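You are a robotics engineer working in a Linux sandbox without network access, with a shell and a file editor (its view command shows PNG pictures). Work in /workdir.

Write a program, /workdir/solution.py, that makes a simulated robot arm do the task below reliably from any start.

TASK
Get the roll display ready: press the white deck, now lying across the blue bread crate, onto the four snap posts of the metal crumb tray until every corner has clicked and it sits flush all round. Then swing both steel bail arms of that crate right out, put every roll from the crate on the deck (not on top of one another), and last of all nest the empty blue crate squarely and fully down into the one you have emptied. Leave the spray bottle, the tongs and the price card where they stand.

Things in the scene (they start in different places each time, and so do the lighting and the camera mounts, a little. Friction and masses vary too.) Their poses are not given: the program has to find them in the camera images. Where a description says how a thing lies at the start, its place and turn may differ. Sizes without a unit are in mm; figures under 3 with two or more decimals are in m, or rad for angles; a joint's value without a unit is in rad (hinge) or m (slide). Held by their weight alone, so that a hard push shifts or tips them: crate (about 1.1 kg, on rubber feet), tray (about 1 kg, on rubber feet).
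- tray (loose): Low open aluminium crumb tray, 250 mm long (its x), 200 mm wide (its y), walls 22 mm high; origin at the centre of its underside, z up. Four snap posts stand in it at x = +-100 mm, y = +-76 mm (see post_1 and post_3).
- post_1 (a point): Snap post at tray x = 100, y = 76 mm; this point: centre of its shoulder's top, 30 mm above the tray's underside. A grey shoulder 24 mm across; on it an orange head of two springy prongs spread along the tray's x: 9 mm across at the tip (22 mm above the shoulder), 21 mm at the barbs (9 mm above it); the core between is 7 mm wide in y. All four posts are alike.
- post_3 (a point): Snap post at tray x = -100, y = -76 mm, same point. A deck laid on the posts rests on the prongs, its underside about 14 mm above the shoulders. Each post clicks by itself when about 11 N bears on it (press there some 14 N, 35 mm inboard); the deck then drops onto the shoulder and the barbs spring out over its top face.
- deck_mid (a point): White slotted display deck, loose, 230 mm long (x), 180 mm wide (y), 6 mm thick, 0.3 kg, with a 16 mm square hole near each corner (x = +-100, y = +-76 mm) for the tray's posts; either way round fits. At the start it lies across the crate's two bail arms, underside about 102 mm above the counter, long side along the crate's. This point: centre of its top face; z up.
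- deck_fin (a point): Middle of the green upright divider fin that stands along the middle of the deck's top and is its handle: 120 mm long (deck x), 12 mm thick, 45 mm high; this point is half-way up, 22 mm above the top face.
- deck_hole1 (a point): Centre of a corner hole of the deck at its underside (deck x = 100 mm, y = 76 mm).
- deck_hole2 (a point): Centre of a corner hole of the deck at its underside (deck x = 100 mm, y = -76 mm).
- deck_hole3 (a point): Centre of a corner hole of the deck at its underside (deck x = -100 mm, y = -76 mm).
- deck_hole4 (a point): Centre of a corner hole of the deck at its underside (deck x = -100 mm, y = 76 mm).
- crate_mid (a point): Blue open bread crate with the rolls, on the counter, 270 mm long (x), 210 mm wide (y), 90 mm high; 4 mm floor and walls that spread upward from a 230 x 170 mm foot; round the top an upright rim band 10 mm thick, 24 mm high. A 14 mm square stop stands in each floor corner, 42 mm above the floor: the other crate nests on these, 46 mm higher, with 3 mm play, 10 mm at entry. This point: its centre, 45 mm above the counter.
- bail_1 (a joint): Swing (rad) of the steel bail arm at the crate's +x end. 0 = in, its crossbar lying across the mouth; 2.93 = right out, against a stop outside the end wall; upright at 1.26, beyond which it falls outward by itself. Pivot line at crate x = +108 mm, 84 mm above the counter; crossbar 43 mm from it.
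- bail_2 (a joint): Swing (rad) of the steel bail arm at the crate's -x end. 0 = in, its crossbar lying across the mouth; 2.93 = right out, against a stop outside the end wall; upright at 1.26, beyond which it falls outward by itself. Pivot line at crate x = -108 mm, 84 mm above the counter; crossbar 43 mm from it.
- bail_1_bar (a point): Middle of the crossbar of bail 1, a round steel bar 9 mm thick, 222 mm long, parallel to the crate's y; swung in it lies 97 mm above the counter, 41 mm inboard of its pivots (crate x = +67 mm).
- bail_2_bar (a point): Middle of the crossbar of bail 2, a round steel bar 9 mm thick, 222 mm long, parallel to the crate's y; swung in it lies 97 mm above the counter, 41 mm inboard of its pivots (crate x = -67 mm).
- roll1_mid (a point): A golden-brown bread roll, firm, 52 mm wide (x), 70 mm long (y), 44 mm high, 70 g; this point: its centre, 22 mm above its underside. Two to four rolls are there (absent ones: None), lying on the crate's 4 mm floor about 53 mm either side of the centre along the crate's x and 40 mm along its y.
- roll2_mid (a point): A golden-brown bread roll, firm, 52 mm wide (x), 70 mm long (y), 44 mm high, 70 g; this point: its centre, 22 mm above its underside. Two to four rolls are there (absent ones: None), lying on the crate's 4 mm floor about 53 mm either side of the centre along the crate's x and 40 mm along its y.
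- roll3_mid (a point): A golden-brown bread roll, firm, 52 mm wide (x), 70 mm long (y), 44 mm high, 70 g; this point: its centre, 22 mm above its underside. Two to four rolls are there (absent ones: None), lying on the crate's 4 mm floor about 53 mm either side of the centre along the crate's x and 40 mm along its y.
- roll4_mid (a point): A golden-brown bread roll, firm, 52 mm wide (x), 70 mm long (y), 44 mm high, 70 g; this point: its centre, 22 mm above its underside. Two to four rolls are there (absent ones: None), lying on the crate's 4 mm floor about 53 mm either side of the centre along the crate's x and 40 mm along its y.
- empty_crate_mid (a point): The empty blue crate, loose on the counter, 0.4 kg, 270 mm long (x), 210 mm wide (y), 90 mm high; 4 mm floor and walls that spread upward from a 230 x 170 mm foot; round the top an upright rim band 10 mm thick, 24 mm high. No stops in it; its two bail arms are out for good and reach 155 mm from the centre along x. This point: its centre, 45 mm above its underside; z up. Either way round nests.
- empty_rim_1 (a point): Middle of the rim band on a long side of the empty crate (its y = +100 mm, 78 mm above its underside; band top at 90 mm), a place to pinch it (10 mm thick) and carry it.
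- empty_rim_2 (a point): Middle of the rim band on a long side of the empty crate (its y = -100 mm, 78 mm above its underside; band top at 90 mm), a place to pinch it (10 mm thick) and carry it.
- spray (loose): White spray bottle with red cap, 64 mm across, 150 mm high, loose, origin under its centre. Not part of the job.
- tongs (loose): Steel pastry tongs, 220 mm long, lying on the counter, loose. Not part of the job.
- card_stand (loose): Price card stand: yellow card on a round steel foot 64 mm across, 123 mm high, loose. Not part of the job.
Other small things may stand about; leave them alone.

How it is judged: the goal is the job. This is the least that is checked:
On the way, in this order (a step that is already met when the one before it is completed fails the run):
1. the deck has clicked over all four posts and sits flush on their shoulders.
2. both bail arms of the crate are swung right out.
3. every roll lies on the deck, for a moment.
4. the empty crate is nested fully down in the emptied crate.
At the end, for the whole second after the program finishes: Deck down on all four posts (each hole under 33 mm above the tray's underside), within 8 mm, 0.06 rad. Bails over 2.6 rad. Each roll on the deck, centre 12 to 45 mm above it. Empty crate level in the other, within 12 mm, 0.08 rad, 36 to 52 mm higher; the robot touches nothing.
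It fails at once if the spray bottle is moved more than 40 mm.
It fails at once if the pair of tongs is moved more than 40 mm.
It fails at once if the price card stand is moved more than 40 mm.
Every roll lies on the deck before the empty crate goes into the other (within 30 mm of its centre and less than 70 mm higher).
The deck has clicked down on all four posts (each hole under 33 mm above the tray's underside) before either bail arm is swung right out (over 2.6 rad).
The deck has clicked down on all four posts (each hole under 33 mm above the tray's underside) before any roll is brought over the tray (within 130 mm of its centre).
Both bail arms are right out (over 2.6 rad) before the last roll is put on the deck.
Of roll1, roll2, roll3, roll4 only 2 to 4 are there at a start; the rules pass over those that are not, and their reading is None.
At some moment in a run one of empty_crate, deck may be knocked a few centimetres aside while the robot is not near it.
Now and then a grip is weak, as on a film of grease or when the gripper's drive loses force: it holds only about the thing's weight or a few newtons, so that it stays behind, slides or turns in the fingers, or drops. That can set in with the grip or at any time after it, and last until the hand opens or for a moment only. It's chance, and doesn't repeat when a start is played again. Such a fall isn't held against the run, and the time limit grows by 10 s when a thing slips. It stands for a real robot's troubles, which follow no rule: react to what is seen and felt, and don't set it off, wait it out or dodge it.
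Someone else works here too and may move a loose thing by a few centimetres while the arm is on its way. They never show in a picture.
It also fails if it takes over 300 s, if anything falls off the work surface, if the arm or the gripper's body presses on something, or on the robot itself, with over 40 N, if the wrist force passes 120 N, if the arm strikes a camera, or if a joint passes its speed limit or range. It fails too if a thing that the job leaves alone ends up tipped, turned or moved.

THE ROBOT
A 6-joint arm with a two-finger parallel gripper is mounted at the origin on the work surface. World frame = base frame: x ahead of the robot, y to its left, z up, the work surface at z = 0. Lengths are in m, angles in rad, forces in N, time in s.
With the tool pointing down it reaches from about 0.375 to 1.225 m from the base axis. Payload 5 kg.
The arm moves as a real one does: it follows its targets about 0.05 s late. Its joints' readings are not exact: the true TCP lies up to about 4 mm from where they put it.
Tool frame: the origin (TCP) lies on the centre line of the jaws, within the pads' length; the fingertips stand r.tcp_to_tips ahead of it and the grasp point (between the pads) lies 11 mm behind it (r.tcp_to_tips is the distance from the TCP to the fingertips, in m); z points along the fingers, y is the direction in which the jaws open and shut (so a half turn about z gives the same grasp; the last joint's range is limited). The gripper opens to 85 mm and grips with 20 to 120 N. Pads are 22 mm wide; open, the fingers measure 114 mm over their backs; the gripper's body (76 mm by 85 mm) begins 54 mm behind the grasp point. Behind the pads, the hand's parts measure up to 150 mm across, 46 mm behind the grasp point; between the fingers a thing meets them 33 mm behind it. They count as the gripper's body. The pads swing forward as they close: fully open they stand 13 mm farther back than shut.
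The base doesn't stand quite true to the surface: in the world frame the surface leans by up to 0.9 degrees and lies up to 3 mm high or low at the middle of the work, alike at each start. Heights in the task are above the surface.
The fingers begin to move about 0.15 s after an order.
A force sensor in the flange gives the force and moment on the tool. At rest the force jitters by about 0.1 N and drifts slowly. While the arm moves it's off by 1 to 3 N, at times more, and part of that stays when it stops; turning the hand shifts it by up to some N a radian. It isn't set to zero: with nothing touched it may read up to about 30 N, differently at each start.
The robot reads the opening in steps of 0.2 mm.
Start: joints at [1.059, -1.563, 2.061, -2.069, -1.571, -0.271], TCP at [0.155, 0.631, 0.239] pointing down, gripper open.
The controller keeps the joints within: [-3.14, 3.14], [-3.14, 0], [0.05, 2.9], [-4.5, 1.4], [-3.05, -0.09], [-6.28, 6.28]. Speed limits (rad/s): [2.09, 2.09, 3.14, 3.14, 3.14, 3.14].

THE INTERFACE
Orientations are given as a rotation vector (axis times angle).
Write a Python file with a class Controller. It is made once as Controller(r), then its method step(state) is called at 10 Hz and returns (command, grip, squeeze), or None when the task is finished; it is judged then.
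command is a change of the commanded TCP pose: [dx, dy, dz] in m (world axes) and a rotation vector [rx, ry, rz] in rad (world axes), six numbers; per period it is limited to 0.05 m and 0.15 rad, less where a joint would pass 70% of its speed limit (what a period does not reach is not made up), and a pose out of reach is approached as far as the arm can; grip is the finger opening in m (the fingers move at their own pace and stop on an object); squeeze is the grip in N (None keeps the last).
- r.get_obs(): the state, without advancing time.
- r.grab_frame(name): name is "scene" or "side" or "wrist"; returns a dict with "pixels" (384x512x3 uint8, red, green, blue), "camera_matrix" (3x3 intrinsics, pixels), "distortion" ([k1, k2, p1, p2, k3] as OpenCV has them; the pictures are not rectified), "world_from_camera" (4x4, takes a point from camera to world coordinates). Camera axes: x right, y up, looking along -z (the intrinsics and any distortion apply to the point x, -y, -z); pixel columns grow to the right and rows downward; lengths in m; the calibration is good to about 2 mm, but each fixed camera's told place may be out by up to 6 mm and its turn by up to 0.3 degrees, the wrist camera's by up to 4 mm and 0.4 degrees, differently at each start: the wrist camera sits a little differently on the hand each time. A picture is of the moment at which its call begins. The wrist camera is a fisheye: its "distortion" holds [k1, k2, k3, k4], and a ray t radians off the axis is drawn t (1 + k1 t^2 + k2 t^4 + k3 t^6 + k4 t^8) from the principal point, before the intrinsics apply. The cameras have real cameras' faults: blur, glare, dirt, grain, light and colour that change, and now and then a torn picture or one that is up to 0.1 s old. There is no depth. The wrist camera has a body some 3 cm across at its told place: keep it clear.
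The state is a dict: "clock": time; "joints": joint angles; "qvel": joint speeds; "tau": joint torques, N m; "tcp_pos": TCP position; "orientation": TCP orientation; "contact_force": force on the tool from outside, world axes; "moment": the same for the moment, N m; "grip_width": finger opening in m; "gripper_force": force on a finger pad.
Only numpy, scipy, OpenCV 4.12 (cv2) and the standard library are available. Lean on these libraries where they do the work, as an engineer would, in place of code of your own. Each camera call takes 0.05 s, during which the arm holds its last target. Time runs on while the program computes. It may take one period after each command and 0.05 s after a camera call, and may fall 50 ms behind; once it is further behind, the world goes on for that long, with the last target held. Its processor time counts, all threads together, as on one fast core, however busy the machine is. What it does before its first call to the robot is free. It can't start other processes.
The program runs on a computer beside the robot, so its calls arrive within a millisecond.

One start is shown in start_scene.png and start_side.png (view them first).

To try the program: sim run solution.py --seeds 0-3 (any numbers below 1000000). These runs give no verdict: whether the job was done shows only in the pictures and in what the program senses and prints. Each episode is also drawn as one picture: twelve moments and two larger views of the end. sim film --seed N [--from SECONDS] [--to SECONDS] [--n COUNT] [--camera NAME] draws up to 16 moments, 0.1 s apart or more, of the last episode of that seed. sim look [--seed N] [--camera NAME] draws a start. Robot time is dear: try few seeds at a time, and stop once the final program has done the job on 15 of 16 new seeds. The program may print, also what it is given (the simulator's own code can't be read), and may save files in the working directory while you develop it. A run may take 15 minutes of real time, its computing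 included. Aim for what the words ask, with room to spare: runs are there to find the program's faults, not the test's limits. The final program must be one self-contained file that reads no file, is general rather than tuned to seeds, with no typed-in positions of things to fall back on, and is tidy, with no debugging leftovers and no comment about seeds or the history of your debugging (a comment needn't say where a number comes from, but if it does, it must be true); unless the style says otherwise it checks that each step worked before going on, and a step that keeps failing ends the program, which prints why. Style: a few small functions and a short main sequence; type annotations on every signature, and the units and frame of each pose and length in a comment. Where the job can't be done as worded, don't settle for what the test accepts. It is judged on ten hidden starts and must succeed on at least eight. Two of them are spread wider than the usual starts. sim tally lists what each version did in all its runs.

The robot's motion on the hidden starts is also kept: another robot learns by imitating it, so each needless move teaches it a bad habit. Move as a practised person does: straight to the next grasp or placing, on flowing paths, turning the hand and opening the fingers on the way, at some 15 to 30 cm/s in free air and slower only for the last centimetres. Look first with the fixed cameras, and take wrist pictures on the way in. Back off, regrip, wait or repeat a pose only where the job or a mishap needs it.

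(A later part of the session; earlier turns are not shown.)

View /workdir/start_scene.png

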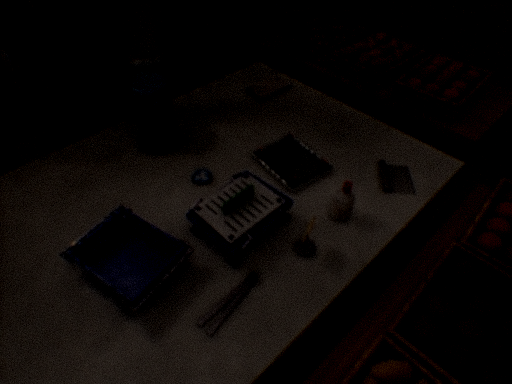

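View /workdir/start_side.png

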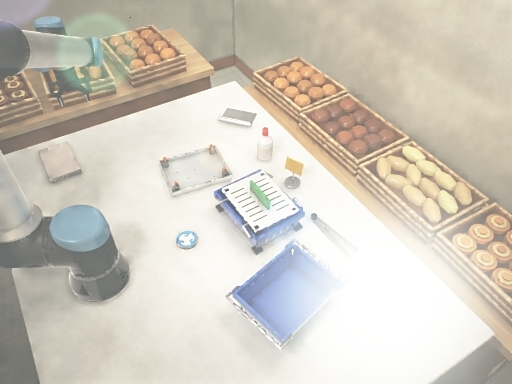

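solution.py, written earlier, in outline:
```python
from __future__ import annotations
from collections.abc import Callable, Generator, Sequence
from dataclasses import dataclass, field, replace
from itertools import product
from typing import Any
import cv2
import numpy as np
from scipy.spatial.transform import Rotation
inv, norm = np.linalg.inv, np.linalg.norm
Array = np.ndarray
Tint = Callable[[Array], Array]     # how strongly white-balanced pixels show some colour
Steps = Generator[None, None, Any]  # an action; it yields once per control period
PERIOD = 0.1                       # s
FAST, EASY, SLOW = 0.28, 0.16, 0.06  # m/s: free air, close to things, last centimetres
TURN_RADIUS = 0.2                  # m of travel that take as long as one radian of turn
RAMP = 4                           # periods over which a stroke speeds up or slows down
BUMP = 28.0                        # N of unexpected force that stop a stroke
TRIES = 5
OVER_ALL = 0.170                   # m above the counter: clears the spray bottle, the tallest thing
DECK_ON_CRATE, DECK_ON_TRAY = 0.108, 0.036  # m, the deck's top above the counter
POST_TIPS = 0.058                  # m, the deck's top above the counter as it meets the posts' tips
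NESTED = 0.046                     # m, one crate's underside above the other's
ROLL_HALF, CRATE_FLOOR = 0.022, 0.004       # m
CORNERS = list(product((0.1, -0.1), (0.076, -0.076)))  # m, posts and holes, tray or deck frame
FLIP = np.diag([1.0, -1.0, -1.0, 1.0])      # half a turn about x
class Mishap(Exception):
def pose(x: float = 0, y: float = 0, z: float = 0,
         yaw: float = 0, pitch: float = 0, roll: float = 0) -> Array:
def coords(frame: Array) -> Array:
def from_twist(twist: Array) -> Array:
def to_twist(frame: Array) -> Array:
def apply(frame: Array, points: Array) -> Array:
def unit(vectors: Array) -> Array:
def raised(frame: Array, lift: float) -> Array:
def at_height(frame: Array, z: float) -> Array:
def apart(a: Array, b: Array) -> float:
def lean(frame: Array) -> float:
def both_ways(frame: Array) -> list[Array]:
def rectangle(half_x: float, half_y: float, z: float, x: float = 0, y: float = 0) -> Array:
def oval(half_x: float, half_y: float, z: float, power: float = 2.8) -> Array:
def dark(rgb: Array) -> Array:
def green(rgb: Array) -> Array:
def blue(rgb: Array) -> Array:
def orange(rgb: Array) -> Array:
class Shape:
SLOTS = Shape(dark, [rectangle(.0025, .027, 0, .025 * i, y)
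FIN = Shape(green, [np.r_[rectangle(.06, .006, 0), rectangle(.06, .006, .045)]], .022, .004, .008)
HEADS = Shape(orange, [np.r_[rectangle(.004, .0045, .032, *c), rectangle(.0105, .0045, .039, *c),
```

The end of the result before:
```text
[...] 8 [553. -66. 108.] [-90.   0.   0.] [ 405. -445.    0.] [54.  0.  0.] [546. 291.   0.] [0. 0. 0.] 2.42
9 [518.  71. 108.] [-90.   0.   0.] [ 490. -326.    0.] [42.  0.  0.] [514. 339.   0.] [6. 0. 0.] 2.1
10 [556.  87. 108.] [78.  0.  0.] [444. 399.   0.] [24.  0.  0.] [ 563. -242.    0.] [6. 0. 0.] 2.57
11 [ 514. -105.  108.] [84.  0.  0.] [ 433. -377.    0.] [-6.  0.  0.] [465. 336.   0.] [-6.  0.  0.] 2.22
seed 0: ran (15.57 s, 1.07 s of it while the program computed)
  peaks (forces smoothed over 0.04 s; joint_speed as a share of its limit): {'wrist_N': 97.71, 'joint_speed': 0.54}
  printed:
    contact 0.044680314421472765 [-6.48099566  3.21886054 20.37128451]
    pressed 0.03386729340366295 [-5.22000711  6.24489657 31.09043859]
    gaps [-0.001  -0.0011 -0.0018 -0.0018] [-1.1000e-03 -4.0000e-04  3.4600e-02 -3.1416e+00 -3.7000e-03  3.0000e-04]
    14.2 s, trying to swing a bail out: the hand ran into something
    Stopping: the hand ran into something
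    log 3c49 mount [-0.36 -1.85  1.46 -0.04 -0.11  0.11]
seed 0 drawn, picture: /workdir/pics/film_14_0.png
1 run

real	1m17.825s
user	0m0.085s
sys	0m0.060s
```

```bash
cd /workdir; cat > lg.py <<'E'
import sys,pickle,numpy as np
from solution import coords
np.set_printoptions(suppress=True,linewidth=200)
L=pickle.load(open(f'data/run_{sys.argv[1]}.pkl','rb'));a,b=float(sys.argv[2]),float(sys.argv[3])
def c(T): return '-' if T is None else str((coords(T)*[1e3,1e3,1e3,57.3,57.3,57.3]).round(1))
ev=[]
for s in L['steps']:
    st=s['st']
    if 'o' not in sys.argv[4:]: ev.append((st['clock'],f"{(st['tcp_pos']*1e3).round(1)} tgt {(s['target']*[1e3,1e3,1e3,57.3,57.3,57.3]).round(1)} F {s['force'].round(1)} w {st['grip_width']*1e3:.1f} g {st['gripper_force']:.0f} {s['where']} {c(s['held']) if 'h' in sys.argv[4:] else ''}"))
for o in L['obs']:
    f=L['frames'][o['i']]
    if 's' not in sys.argv[4:]: ev.append((f['state']['clock']+.001,f"   #{o['i']} {o['shape']} single {c(o['single'])} -> {c(o['after'])} sh {o['share']:.2f} n {o['n']} sure {int(o['sure'])} odd {int(o['odd'])} dt {o['dt']:.3f}"))
for t,e in sorted(ev,key=lambda e:e[0]):
    if a<=t<=b: print(f'{t:.2f}',e)
E
python3 lg.py 3c49 0 20; sim film --seed 0 --from 12.5 --to 15.5 --n 12 --camera wrist
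```

```text
1.25 [155.  631.3 239.3] tgt [158.4 625.2 239.3  74.8  -0.   -0. ] F [-0.1 -0.  -0.2] w 85.5 g 0 fit_deck/take_deck/reach/move/run 
1.35 [156.8 628.1 239.3] tgt [165.  613.1 239.1  71.9  -0.   -0. ] F [-0.6  0.5 -0.7] w 85.5 g 0 fit_deck/take_deck/reach/move/run 
1.45 [162.  618.7 239.2] tgt [175.1 595.  238.9  67.6  -0.   -0. ] F [-0.6  0.1 -0.2] w 79.9 g 0 fit_deck/take_deck/reach/move/run 
1.55 [170.6 603.4 239.1] tgt [188.4 570.8 238.6  61.9  -0.   -0. ] F [-0.8  1.9 -0.2] w 66.2 g 0 fit_deck/take_deck/reach/move/run 
1.65 [182.5 581.9 238.8] tgt [201.8 546.6 238.4  56.1  -0.   -0. ] F [-0.2  3.   0.3] w 51.7 g 0 fit_deck/take_deck/reach/move/run 
1.75 [195.9 557.7 238.6] tgt [215.2 522.5 238.1  50.4  -0.   -0. ] F [-0.9  3.1 -1. ] w 45.1 g 0 fit_deck/take_deck/reach/move/run 
1.85 [209.3 533.4 238.3] tgt [228.5 498.3 237.8  44.6  -0.   -0. ] F [ 0.   2.5 -0.7] w 45.1 g 0 fit_deck/take_deck/reach/move/run 
1.95 [222.7 509.2 238. ] tgt [241.9 474.1 237.5  38.9  -0.   -0. ] F [ 0.5  3.5 -0.8] w 45.1 g 0 fit_deck/take_deck/reach/move/run 
2.05 [236.  485.1 237.7] tgt [255.3 449.9 237.3  33.2  -0.   -0. ] F [ 0.3  3.6 -0. ] w 45.1 g 0 fit_deck/take_deck/reach/move/run 
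2.15 [249.4 460.9 237.5] tgt [268.6 425.8 237.   27.4  -0.   -0. ] F [-1.8  5.3 -0.7] w 45.1 g 0 fit_deck/take_deck/reach/move/run 
2.25 [262.8 436.7 237.2] tgt [282.  401.6 236.7  21.7  -0.   -0. ] F [-0.8  4.8  0.8] w 45.1 g 0 fit_deck/take_deck/reach/move/run 
2.35 [276.1 412.6 236.9] tgt [295.4 377.4 236.4  15.9  -0.   -0. ] F [-0.6  5.1 -0.7] w 45.1 g 0 fit_deck/take_deck/reach/move/run 
2.45 [289.5 388.4 236.6] tgt [308.7 353.2 236.1  10.2  -0.   -0. ] F [-0.9  7.  -0.6] w 45.1 g 0 fit_deck/take_deck/reach/move/run 
2.55 [302.9 364.2 236.3] tgt [322.1 329.1 235.9   4.5  -0.   -0. ] F [-0.2  6.3 -0.3] w 45.1 g 0 fit_deck/take_deck/reach/move/run 
2.65 [316.3 340.1 236.1] tgt [335.5 304.9 235.6  -1.3  -0.   -0. ] F [ 0.4  6.9 -0.3] w 45.1 g 0 fit_deck/take_deck/reach/move/run 
2.75 [329.6 315.9 235.8] tgt [348.8 280.7 235.3  -7.   -0.   -0. ] F [ 0.8  8.3 -1.2] w 45.1 g 0 fit_deck/take_deck/reach/move/run 
2.85 [342.9 291.7 235.5] tgt [362.2 256.5 235.  -12.8  -0.   -0. ] F [1.  6.6 0.4] w 45.1 g 0 fit_deck/take_deck/reach/move/run 
2.95 [356.3 267.6 235.2] tgt [375.6 232.4 234.8 -18.5  -0.   -0. ] F [1.7 8.4 0.5] w 45.1 g 0 fit_deck/take_deck/reach/move/run 
3.05 [369.7 243.4 234.9] tgt [388.9 208.2 234.5 -24.3  -0.   -0. ] F [2.1 7.3 0.3] w 45.1 g 0 fit_deck/take_deck/reach/move/run 
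3.15 [383.  219.2 234.6] tgt [402.3 184.  234.2 -30.   -0.   -0. ] F [ 2.6  9.1 -1. ] w 45.1 g 0 fit_deck/take_deck/reach/move/run 
3.25 [396.4 195.1 234.3] tgt [415.7 159.8 233.9 -35.7  -0.   -0. ] F [2.9 8.6 0.4] w 45.1 g 0 fit_deck/take_deck/reach/move/run 
3.35 [409.8 170.9 234.1] tgt [429.  135.7 233.6 -41.5  -0.   -0. ] F [2.8 7.6 0.3] w 45.1 g 0 fit_deck/take_deck/reach/move/run 
3.45 [423.1 146.7 233.8] tgt [442.4 111.5 233.4 -47.2  -0.   -0. ] F [3.3 9.4 1.1] w 45.1 g 0 fit_deck/take_deck/reach/move/run 
3.55 [436.5 122.5 233.5] tgt [455.8  87.3 233.1 -53.   -0.   -0. ] F [ 4.7  8.4 -1.2] w 45.1 g 0 fit_deck/take_deck/reach/move/run 
3.65 [449.8  98.4 233.3] tgt [470.6  62.7 234.  -58.5  -0.1   0.1] F [ 4.1  9.6 -0.8] w 45.1 g 0 fit_deck/take_deck/reach/move/run 
3.65    #6 deck single [562.4 -96.1 113.2  85.    0.2  -0.2] -> [562.4 -96.2 112.9  85.    0.2  -0.2] sh 0.92 n 183 sure 0 odd 0 dt 0.143
3.80 [463.8  74.  233.5] tgt [485.5  38.1 235.  -64.   -0.1   0.1] F [5.2 9.7 0.2] w 45.1 g 0 fit_deck/take_deck/reach/move/run 
3.90 [478.8  49.5 234.6] tgt [500.3  13.5 236.2 -69.4  -0.1   0.2] F [ 6.2  8.4 -1.5] w 45.1 g 0 fit_deck/take_deck/reach/move/run 
3.90    #7 deck single [562.6 -95.5 114.   85.2   0.3  -0.3] -> [562.4 -95.7 114.   85.1  -0.   -0.3] sh 0.97 n 190 sure 1 odd 0 dt 0.168
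4.05 [493.6  24.9 235.6] tgt [515.1 -11.  237.4 -74.9  -0.1   0.2] F [ 5.9 10.1 -0.5] w 45.1 g 0 fit_deck/take_deck/reach/move/run 
4.15 [508.5   0.4 237. ] tgt [528.3 -35.2 237.6 -80.6   0.    0.3] F [ 7.   8.4 -0.5] w 45.1 g 0 fit_deck/take_deck/reach/move/run 
4.15    #8 deck single [562.4 -95.2 114.7  85.4  -0.   -0.4] -> [562.3 -95.3 114.8  85.2  -0.2  -0.4] sh 1.00 n 196 sure 1 odd 0 dt 0.162
4.30 [522.3 -24.1 237.5] tgt [541.5 -59.4 237.8 -86.2   0.1   0.4] F [ 7.3  9.1 -0.3] w 45.1 g 0 fit_deck/take_deck/reach/move/run 
4.40 [535.6 -48.2 237.8] tgt [551.3 -77.6 237.8 -90.5   0.2   0.5] F [ 6.8  8.5 -0.1] w 45.1 g 0 fit_deck/take_deck/reach 
4.40    #9 deck single [562.5 -95.2 114.5  85.5  -0.2  -0.6] -> [562.3 -95.3 114.8  85.4  -0.2  -0.6] sh 1.00 n 189 sure 1 odd 0 dt 0.144
4.40    #9 tray single [ 520.  -390.     5.     3.9   -0.2    0.1] -> [ 520.  -390.2    4.8    3.9   -0.2    0.1] sh 0.96 n 112 sure 0 odd 0 dt 0.124
4.55 [546.9 -69.4 237.7] tgt [557.7 -89.6 237.8 -93.2   0.2   0.6] F [ 8.5  9.6 -1.1] w 45.1 g 0 fit_deck/take_deck/reach 
4.55    #10 deck single [562.5 -95.1 114.   85.6  -0.2  -0.6] -> [562.3 -95.3 114.8  85.4  -0.2  -0.7] sh 1.00 n 171 sure 1 odd 0 dt 0.195
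4.55    #10 tray single [ 520.5 -389.7    5.3    4.1   -0.3    0.1] -> [ 520.3 -390.     4.9    4.    -0.2    0.1] sh 0.98 n 112 sure 1 odd 0 dt 0.164
4.70 [554.8 -84.2 237.8] tgt [560.8 -95.4 233.8 -94.6   0.1   0.7] F [7.7 7.5 0.4] w 45.1 g 0 fit_deck/take_deck/reach/run 
4.70    #11 deck single [562.5 -95.1 113.7  85.6  -0.2  -0.6] -> [562.4 -95.2 114.7  85.4  -0.1  -0.7] sh 1.00 n 156 sure 1 odd 0 dt 0.179
4.70    #11 tray single [ 520.8 -389.2    5.5    4.2   -0.3    0.1] -> [ 520.5 -389.7    5.2    4.1   -0.3    0.1] sh 1.00 n 112 sure 1 odd 0 dt 0.162
4.90 [559.5 -92.8 235.7] tgt [560.9 -95.4 225.9 -94.6   0.1   0.7] F [8.5 7.4 0.1] w 45.1 g 0 fit_deck/take_deck/reach/run 
5.00 [561.1 -95.6 229.8] tgt [561.1 -95.4 214.1 -94.6   0.1   0.7] F [8.6 6.5 0.2] w 45.1 g 0 fit_deck/take_deck/reach/run 
5.10 [561.2 -95.5 219.6] tgt [561.3 -95.4 198.4 -94.6   0.1   0.7] F [ 7.5  7.1 -0.5] w 45.1 g 0 fit_deck/take_deck/reach/run 
5.20 [561.4 -95.5 205.8] tgt [561.5 -95.4 182.7 -94.6   0.1   0.7] F [ 8.5  6.2 -0.6] w 45.1 g 0 fit_deck/take_deck/reach/run 
5.30 [561.5 -95.4 189.9] tgt [561.7 -95.3 166.9 -94.6   0.1   0.7] F [ 9.5  7.1 -0.9] w 45.1 g 0 fit_deck/take_deck/reach/run 
5.30    #12 deck single [562.5 -94.9 112.8  85.6  -0.2  -0.7] -> [562.4 -95.2 114.5  85.5  -0.1  -0.7] sh 1.00 n 136 sure 1 odd 0 dt 0.184
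5.30    #12 tray single [ 521.1 -388.5    4.7    4.4   -0.4    0.2] -> [ 520.6 -389.5    5.     4.2   -0.3    0.1] sh 0.97 n 112 sure 1 odd 0 dt 0.176
5.52 [562.1 -95.6 174.7] tgt [561.9 -95.3 151.2 -94.6   0.1   0.7] F [8.  5.8 2. ] w 45.1 g 0 fit_deck/take_deck/reach/run 
5.62 [562.  -95.4 158.5] tgt [562.1 -95.3 139.4 -94.6   0.1   0.7] F [7.8 7.4 0.4] w 45.1 g 0 fit_deck/take_deck/reach/run 
5.72 [561.9 -95.2 144.5] tgt [562.2 -95.2 131.5 -94.6   0.1   0.7] F [ 9.2  6.4 -0. ] w 45.1 g 0 fit_deck/take_deck/reach/run 
5.82 [562.  -95.2 134.8] tgt [562.2 -95.2 127.5 -94.6   0.1   0.7] F [ 8.5  7.2 -0.1] w 45.1 g 0 fit_deck/take_deck/pinch/grip 
5.92 [562.  -95.2 129.1] tgt [562.2 -95.2 127.5 -94.6   0.1   0.7] F [9.  6.4 0.1] w 45.1 g 0 fit_deck/take_deck/pinch/grip 
6.02 [562.  -95.2 127.3] tgt [562.2 -95.2 127.5 -94.6   0.1   0.7] F [ 8.5  7.3 -0.2] w 39.2 g 0 fit_deck/take_deck/pinch/grip 
6.12 [562.2 -95.2 127.4] tgt [562.2 -95.2 127.5 -94.6   0.1   0.7] F [ 8.6  7.2 -0.3] w 24.2 g 0 fit_deck/take_deck/pinch/grip 
6.22 [562.3 -95.3 127.6] tgt [562.2 -95.2 127.5 -94.6   0.1   0.7] F [7.5 7.  6.8] w 11.3 g 68 fit_deck/take_deck/pinch/grip 
6.32 [562.3 -95.3 127.7] tgt [562.2 -95.2 131.2 -94.6   0.1   0.7] F [8.4 6.9 3.2] w 11.3 g 68 fit_deck/carry_deck/move/run 
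6.42 [562.  -95.1 129.2] tgt [562.2 -95.2 138.4 -94.6   0.1   0.7] F [ 8.   7.  -4.2] w 11.3 g 68 fit_deck/carry_deck/move/run 
6.42    #13 tray single [ 521.3 -388.7    5.5    4.7   -0.5   -0.1] -> [ 520.7 -389.4    5.     4.2   -0.4    0.1] sh 0.94 n 108 sure 1 odd 0 dt 0.100
6.57 [561.8 -95.  134.6] tgt [562.2 -95.2 149.3 -94.6   0.1   0.7] F [ 7.8  6.5 -4.6] w 11.3 g 68 fit_deck/carry_deck/move/run 
6.67 [561.8 -95.1 143.8] tgt [562.2 -95.2 163.8 -94.6   0.1   0.7] F [ 9.3  7.1 -4. ] w 11.3 g 68 fit_deck/carry_deck/move/run 
6.67    #14 tray single [ 521.3 -388.5    5.8    4.7   -0.5    0. ] -> [ 520.8 -389.2    5.2    4.3   -0.4    0.1] sh 0.92 n 112 sure 1 odd 0 dt 0.128
6.82 [561.7 -95.  156.5] tgt [562.2 -95.2 178.3 -94.6   0.1   0.7] F [ 8.5  6.9 -5.3] w 11.3 g 68 fit_deck/carry_deck/move/run 
6.92 [562.  -95.1 171.2] tgt [ 561.4 -100.9  188.9  -92.7    0.1    0.7] F [ 7.7  7.  -3. ] w 11.3 g 68 fit_deck/carry_deck/move/run 
6.92    #15 tray single [ 521.3 -388.4    6.6    4.6   -0.5    0. ] -> [ 520.9 -389.1    5.4    4.4   -0.4    0.1] sh 0.91 n 111 sure 1 odd 0 dt 0.120
7.07 [561.4 -98.  183.7] tgt [ 559.8 -112.2  195.8  -88.8    0.     0.7] F [ 7.9  7.7 -4.2] w 11.3 g 68 fit_deck/carry_deck/move/run 
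7.07    #16 tray single [ 521.6 -389.2    6.     4.7   -0.6    0. ] -> [ 521.  -389.1    5.5    4.4   -0.5    0.1] sh 0.93 n 111 sure 1 odd 0 dt 0.144
7.22 [ 560.2 -106.7  192.4] tgt [ 557.3 -129.1  198.9  -83.1   -0.     0.6] F [ 7.9  8.9 -4.3] w 11.3 g 68 fit_deck/carry_deck/move/run 
7.32 [ 558.4 -121.1  197.4] tgt [ 554.  -151.7  198.2  -75.5   -0.     0.5] F [ 8.5  8.5 -2.9] w 11.3 g 68 fit_deck/carry_deck/move/run 
7.32    #17 tray single [ 521.9 -389.8    5.7    4.8   -0.6   -0. ] -> [ 521.1 -389.2    5.5    4.5   -0.5    0. ] sh 0.88 n 111 sure 1 odd 0 dt 0.120
7.47 [ 555.5 -141.1  198.4] tgt [ 550.8 -174.3  197.5  -67.9   -0.1    0.5] F [ 7.4 10.3 -3.4] w 11.3 g 68 fit_deck/carry_deck/move/run 
7.57 [ 552.2 -163.8  197.6] tgt [ 547.5 -196.9  196.8  -60.3   -0.2    0.5] F [ 7.3  9.  -4.1] w 11.3 g 68 fit_deck/carry_deck/move/run 
7.57    #18 tray single [ 521.3 -389.6    5.8    4.9   -0.4    0. ] -> [ 521.1 -389.3    5.5    4.5   -0.5    0. ] sh 0.95 n 84 sure 1 odd 0 dt 0.136
7.72 [ 548.8 -186.4  196.8] tgt [ 544.2 -219.5  196.   -52.7   -0.3    0.4] F [ 6.5 10.7 -3.8] w 11.3 g 68 fit_deck/carry_deck/move/run 
7.82 [ 545.6 -208.9  196.1] tgt [ 540.9 -242.1  195.3  -45.1   -0.4    0.5] F [ 5.9  9.6 -3.6] w 11.3 g 68 fit_deck/carry_deck/move/run 
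7.82    #19 tray single [ 519.7 -390.     5.8    4.6   -0.4   -0. ] -> [ 521.1 -389.4    5.5    4.5   -0.5    0. ] sh 0.96 n 80 sure 1 odd 0 dt 0.168
7.97 [ 542.2 -231.6  195.3] tgt [ 537.6 -264.7  194.6  -37.5   -0.5    0.5] F [ 4.8 10.4 -3.1] w 11.3 g 68 fit_deck/carry_deck/move/run 
8.07 [ 539.1 -254.1  194.6] tgt [ 534.5 -287.3  193.9  -29.9   -0.4    0.5] F [ 3.  10.1 -3.3] w 11.3 g 68 fit_deck/carry_deck/move/run 
8.07    #20 tray single [ 517.7 -390.3    5.6    4.7   -0.4   -0.1] -> [ 521.  -389.4    5.5    4.5   -0.5   -0. ] sh 0.89 n 56 sure 1 odd 0 dt 0.188
8.22 [ 535.7 -276.7  193.8] tgt [ 531.3 -309.8  193.2  -22.3   -0.4    0.5] F [ 2.3 11.1 -3.1] w 11.1 g 68 fit_deck/carry_deck/move/run 
8.32 [ 532.7 -299.3  193.3] tgt [ 528.1 -332.4  192.5  -14.7   -0.3    0.4] F [ 2.5  8.3 -3. ] w 11.1 g 68 fit_deck/carry_deck/move/run 
8.32    #21 tray single [ 508.9 -384.3    3.3    9.2   -0.5   -0. ] -> [ 521.  -389.4    5.5    4.5   -0.5   -0. ] sh 1.00 n 28 sure 0 odd 1 dt 0.128
8.47 [ 529.4 -321.8  192.4] tgt [ 524.9 -355.   191.9   -7.1   -0.2    0.4] F [ 1.2  9.2 -3.6] w 11.1 g 68 fit_deck/carry_deck/move/run 
8.57 [ 526.3 -344.5  191.9] tgt [ 522.5 -372.   184.8   -1.4   -0.2    0.4] F [ 2.3  7.3 -4.2] w 11.1 g 68 fit_deck/carry_deck/move/run 
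8.72 [ 523.6 -364.3  188.1] tgt [ 520.8 -383.6  171.7    2.4   -0.2    0.3] F [ 1.4  7.8 -1.7] w 11.1 g 68 fit_deck/carry_deck/move/run 
8.87 [ 521.7 -378.5  177.9] tgt [ 519.8 -389.6  152.2    4.3   -0.3    0.2] F [-0.1  7.7 -3.3] w 11.1 g 68 fit_deck/carry_deck/move/run 
8.97 [ 520.4 -387.1  161.3] tgt [ 519.7 -390.   126.1    4.3   -0.4    0.2] F [-0.4  5.1 -1.8] w 11.1 g 68 fit_deck/carry_deck/move/run 
9.12 [ 520.2 -390.5  138.4] tgt [ 519.6 -390.4  106.7    4.3   -0.5    0.2] F [-0.1  5.4 -0.3] w 11.1 g 68 fit_deck/carry_deck/run 
9.22 [ 519.4 -390.   115.1] tgt [ 519.7 -390.5   93.4    4.3   -0.6    0.2] F [-0.8  5.9 -4.4] w 11.1 g 68 fit_deck/carry_deck/run 
9.32 [ 519.3 -390.    98.7] tgt [ 519.7 -390.5   86.8    4.3   -0.6    0.2] F [ 0.   7.1 -3.8] w 11.1 g 68 fit_deck/carry_deck/run 
9.42 [ 519.3 -390.1   89.1] tgt [ 519.7 -390.5   84.3    4.3   -0.6    0.2] F [-0.  0.  0.] w 11.1 g 68 fit_deck/press 
9.52 [ 519.4 -390.1   84.8] tgt [ 519.7 -390.5   81.7    4.3   -0.6    0.2] F [ 0.3  0.1 -0.3] w 11.1 g 68 fit_deck/press 
9.62 [ 519.5 -390.3   82.5] tgt [ 519.7 -390.5   79.3    4.3   -0.6    0.2] F [0.7 0.  0.7] w 11.1 g 68 fit_deck/press 
9.72 [ 519.6 -390.3   80.1] tgt [ 519.7 -390.5   76.8    4.3   -0.6    0.2] F [-0.1 -0.2  0.2] w 11.1 g 68 fit_deck/press 
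9.82 [ 519.6 -390.3   77.7] tgt [ 519.7 -390.5   74.4    4.3   -0.6    0.2] F [0.7 0.3 0.6] w 11.1 g 68 fit_deck/press 
9.92 [ 519.5 -390.4   75.3] tgt [ 519.7 -390.5   72.6    4.3   -0.6    0.2] F [-3.8  0.2  5.1] w 11.1 g 69 fit_deck/press 
10.02 [ 519.4 -390.4   73.2] tgt [ 519.7 -390.5   70.6    4.3   -0.6    0.2] F [-5.1 -0.1  4.4] w 11.1 g 69 fit_deck/press 
10.12 [ 519.4 -390.5   71.3] tgt [ 519.7 -390.5   68.7    4.3   -0.6    0.2] F [-3.5  0.3  4.5] w 11.1 g 69 fit_deck/press 
10.22 [ 519.3 -390.5   69.4] tgt [ 519.7 -390.5   66.7    4.3   -0.6    0.2] F [-4.4 -0.1  4.3] w 11.1 g 69 fit_deck/press 
10.32 [ 519.4 -390.5   67.5] tgt [ 519.7 -390.5   65.2    4.3   -0.6    0.2] F [-4.6  0.   8.3] w 11.3 g 69 fit_deck/press 
10.42 [ 519.6 -390.8   66.1] tgt [ 519.6 -390.5   64.6    4.3   -0.6    0.2] F [-5.6  1.9 16.1] w 11.3 g 70 fit_deck/press 
10.52 [ 519.7 -391.    65.4] tgt [ 519.5 -390.5   62.6    4.3   -0.6    0.2] F [-6.5  3.2 20.4] w 11.3 g 71 fit_deck/press 
10.62 [ 519.9 -391.3   64.6] tgt [ 519.3 -390.4   60.6    4.3   -0.6    0.2] F [-8.9  5.4 34.9] w 11.3 g 74 fit_deck/press 
10.72 [ 519.8 -391.5   62.8] tgt [ 519.2 -390.4   58.6    4.3   -0.6    0.2] F [-7.8 -3.5 19.3] w 11.3 g 71 fit_deck/press 
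10.82 [ 519.6 -391.5   60.7] tgt [ 519.  -390.5   56.6    4.3   -0.6    0.2] F [-8.4 -1.8 12.9] w 11.3 g 70 fit_deck/press 
10.92 [ 519.3 -390.9   58. ] tgt [ 519.  -390.5   54.6    4.3   -0.6    0.2] F [ 0.1 -2.4  5.7] w 11.3 g 69 fit_deck/press 
11.02 [ 519.6 -391.1   56.3] tgt [ 519.  -390.5   53.9    4.3   -0.6    0.2] F [ 1.8  2.6 18.8] w 11.3 g 71 fit_deck/press 
11.12 [ 519.3 -390.9   54.7] tgt [ 519.  -390.4   53.3    4.3   -0.6    0.2] F [-3.7  4.6 24.5] w 11.1 g 73 fit_deck/press 
11.22 [ 519.6 -391.2   54.6] tgt [ 519.3 -390.8   53.9    4.3   -0.7    0.1] F [-5.2  6.2 31.1] w 11.1 g 74 fit_deck/release/grip/run 
11.32 [ 519.7 -391.4   54.8] tgt [ 519.6 -391.2   54.6    4.3   -0.7    0. ] F [-2.9  3.6 20.5] w 11.1 g 72 fit_deck/release/grip 
11.42 [ 519.7 -391.4   54.9] tgt [ 519.6 -391.2   54.6    4.3   -0.7    0. ] F [-0.1  0.7  8.8] w 11.1 g 70 fit_deck/release/grip 
11.52 [ 519.6 -391.3   54.8] tgt [ 519.6 -391.2   54.6    4.3   -0.7    0. ] F [-0.3  0.4  3.2] w 17.0 g 0 fit_deck/release/grip 
11.62 [ 519.6 -391.2   54.7] tgt [ 519.6 -391.2   54.6    4.3   -0.7    0. ] F [-0.4  0.5  3.1] w 32.0 g 0 fit_deck/release/grip 
11.72 [ 519.6 -391.2   54.6] tgt [ 519.6 -391.2   60.4    4.3   -0.7    0. ] F [-0.3  0.6  3.2] w 35.1 g 0 seat_corners/move/run 
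11.82 [ 519.4 -391.    57.5] tgt [ 519.6 -391.2   71.9    4.3   -0.7    0. ] F [0.1 0.2 2.6] w 35.1 g 0 seat_corners/move/run 
11.92 [ 519.4 -391.    66.3] tgt [ 519.6 -391.2   89.2    4.3   -0.7    0. ] F [1.4 0.5 3.4] w 35.1 g 0 seat_corners/move/run 
12.02 [ 519.4 -391.1   81. ] tgt [ 519.6 -391.2  112.3    4.3   -0.7    0. ] F [ 0.1 -0.8  2. ] w 35.1 g 0 seat_corners/move/run 
12.12 [ 519.4 -391.1  101.4] tgt [ 519.6 -391.2  135.4    4.3   -0.7    0. ] F [0.9 0.  2.8] w 35.1 g 0 seat_corners/move/run 
12.22 [ 519.6 -391.3  124.8] tgt [ 520.3 -385.5  152.3    6.3   -0.7    0. ] F [ 0.  -0.1  3.8] w 35.1 g 0 swing_bail/reach/move/run 
12.22    #25 deck single [ 519.9 -391.    38.  -175.7    0.3   -0. ] -> [ 519.9 -391.    38.  -175.7    0.3   -0. ] sh 1.00 n 137 sure 0 odd 0 dt 0.188
12.37 [ 519.9 -388.1  144.6] tgt [ 521.8 -373.9  163.    10.3   -0.6    0. ] F [0.3 0.6 1.6] w 35.1 g 0 swing_bail/reach/move/run 
12.47 [ 521.3 -379.5  158.4] tgt [ 524.  -356.6  167.4   16.3   -0.6    0. ] F [0.2 0.9 4.3] w 35.1 g 0 swing_bail/reach/move/run 
12.57 [ 523.2 -364.9  165.9] tgt [ 529.  -329.1  164.4   23.9   -0.6   -0. ] F [0.9 1.2 3.8] w 35.1 g 0 swing_bail/reach/move/run 
12.57    #26 crate single [566.5 -75.   -5.7  82.7  -0.3  -0.2] -> [566.6 -75.7  -4.9  82.6  -0.3  -0.2] sh 0.66 n 122 sure 0 odd 0 dt 0.136
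12.72 [ 527.1 -342.2  166.3] tgt [ 534.  -301.6  161.4   31.5   -0.6   -0.1] F [ 0.4 -2.8  3.1] w 35.1 g 0 swing_bail/reach/move/run 
12.82 [ 531.9 -314.3  162.9] tgt [ 539.1 -273.9  158.4   39.2   -0.5   -0.1] F [ 1.1 -1.9  3. ] w 35.1 g 0 swing_bail/reach/move/run 
12.82    #27 crate single [567.1 -75.   -6.8  82.8  -0.   -0.3] -> [566.7 -75.6  -5.3  82.7  -0.1  -0.2] sh 0.83 n 152 sure 1 odd 0 dt 0.147
12.97 [ 537.1 -286.7  159.9] tgt [ 544.3 -246.3  155.4   46.8   -0.5   -0.2] F [ 3.1 -3.3  5.3] w 35.1 g 0 swing_bail/reach/move/run 
13.07 [ 542.1 -259.   156.8] tgt [ 547.3 -223.   153.6   54.8   -0.4   -0.2] F [ 3.8 -0.9  3.7] w 35.1 g 0 swing_bail/reach/move/run 
13.07    #28 crate single [565.7 -89.5  -0.6  82.6   0.3  -0.6] -> [566.7 -75.6  -5.3  82.7  -0.1  -0.2] sh 0.76 n 128 sure 0 odd 1 dt 0.124
13.22 [ 546.2 -233.6  154.5] tgt [ 550.4 -199.8  151.9   62.8   -0.2   -0.1] F [ 3.5 -3.2  4.3] w 35.1 g 0 swing_bail/reach/move/run 
13.32 [ 549.1 -210.4  152.7] tgt [ 553.1 -180.2  151.6   70.8   -0.    -0.2] F [ 4.6 -2.6  3.8] w 35.1 g 0 swing_bail/reach/move/run 
13.32    #29 crate single [566.5 -90.6  -0.3  82.8   0.4  -0.7] -> [566.4 -90.7  -0.2  82.8   0.5  -0.5] sh 0.81 n 116 sure 1 odd 0 dt 0.124
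13.47 [ 552.  -189.1  151.8] tgt [ 555.  -166.2  151.7   76.8    0.2   -0.3] F [ 4.2 -2.4  4.2] w 35.1 g 0 swing_bail/reach 
13.57 [ 554.1 -172.5  151.6] tgt [ 556.6 -158.3  148.5   80.7    0.2   -0.4] F [ 4.8 -1.3  3.3] w 35.1 g 0 swing_bail/reach/run 
13.57    #30 crate single [567.8 -90.4   0.1  82.5   0.6  -0.8] -> [566.9 -90.5  -0.1  82.7   0.3  -0.4] sh 0.75 n 108 sure 1 odd 0 dt 0.124
13.72 [ 556.  -161.8  150.2] tgt [ 557.4 -156.2  141.9   82.7    0.3   -0.4] F [ 5.8 -1.2  3.3] w 35.1 g 0 swing_bail/reach/run 
13.82 [ 557.2 -157.1  145.1] tgt [ 557.6 -156.2  130.8   82.6    0.3   -0.4] F [ 5.8 -1.8  3.7] w 35.1 g 0 swing_bail/reach/run 
13.82    #31 crate single [568.  -92.7   0.2  82.6   0.2  -0.8] -> [567.6 -90.4   0.2  82.5   0.3  -0.5] sh 0.66 n 95 sure 1 odd 0 dt 0.128
13.97 [ 557.9 -156.3  136.1] tgt [ 557.8 -156.2  115.8   82.6    0.3   -0.4] F [ 5.4 -1.1  5.6] w 35.1 g 0 swing_bail/reach/run 
14.07 [ 558.  -156.3  122.9] tgt [ 558.  -156.3  104.7   82.6    0.3   -0.5] F [ 6.2 -0.6  4.6] w 35.1 g 0 swing_bail/reach/run 
14.17 [ 557.9 -156.3  109.7] tgt [ 558.  -156.3  106.    82.6    0.3   -0.5] F [-4.8  5.8 56. ] w 35.1 g 29 back_off/grip/run 
14.27 [ 560.5 -157.8  108.8] tgt [ 558.  -156.3  106.    82.6    0.3   -0.5] F [-17.9  12.9  84.4] w 35.1 g 40  
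picture: /workdir/pics/part_0_0.png
```

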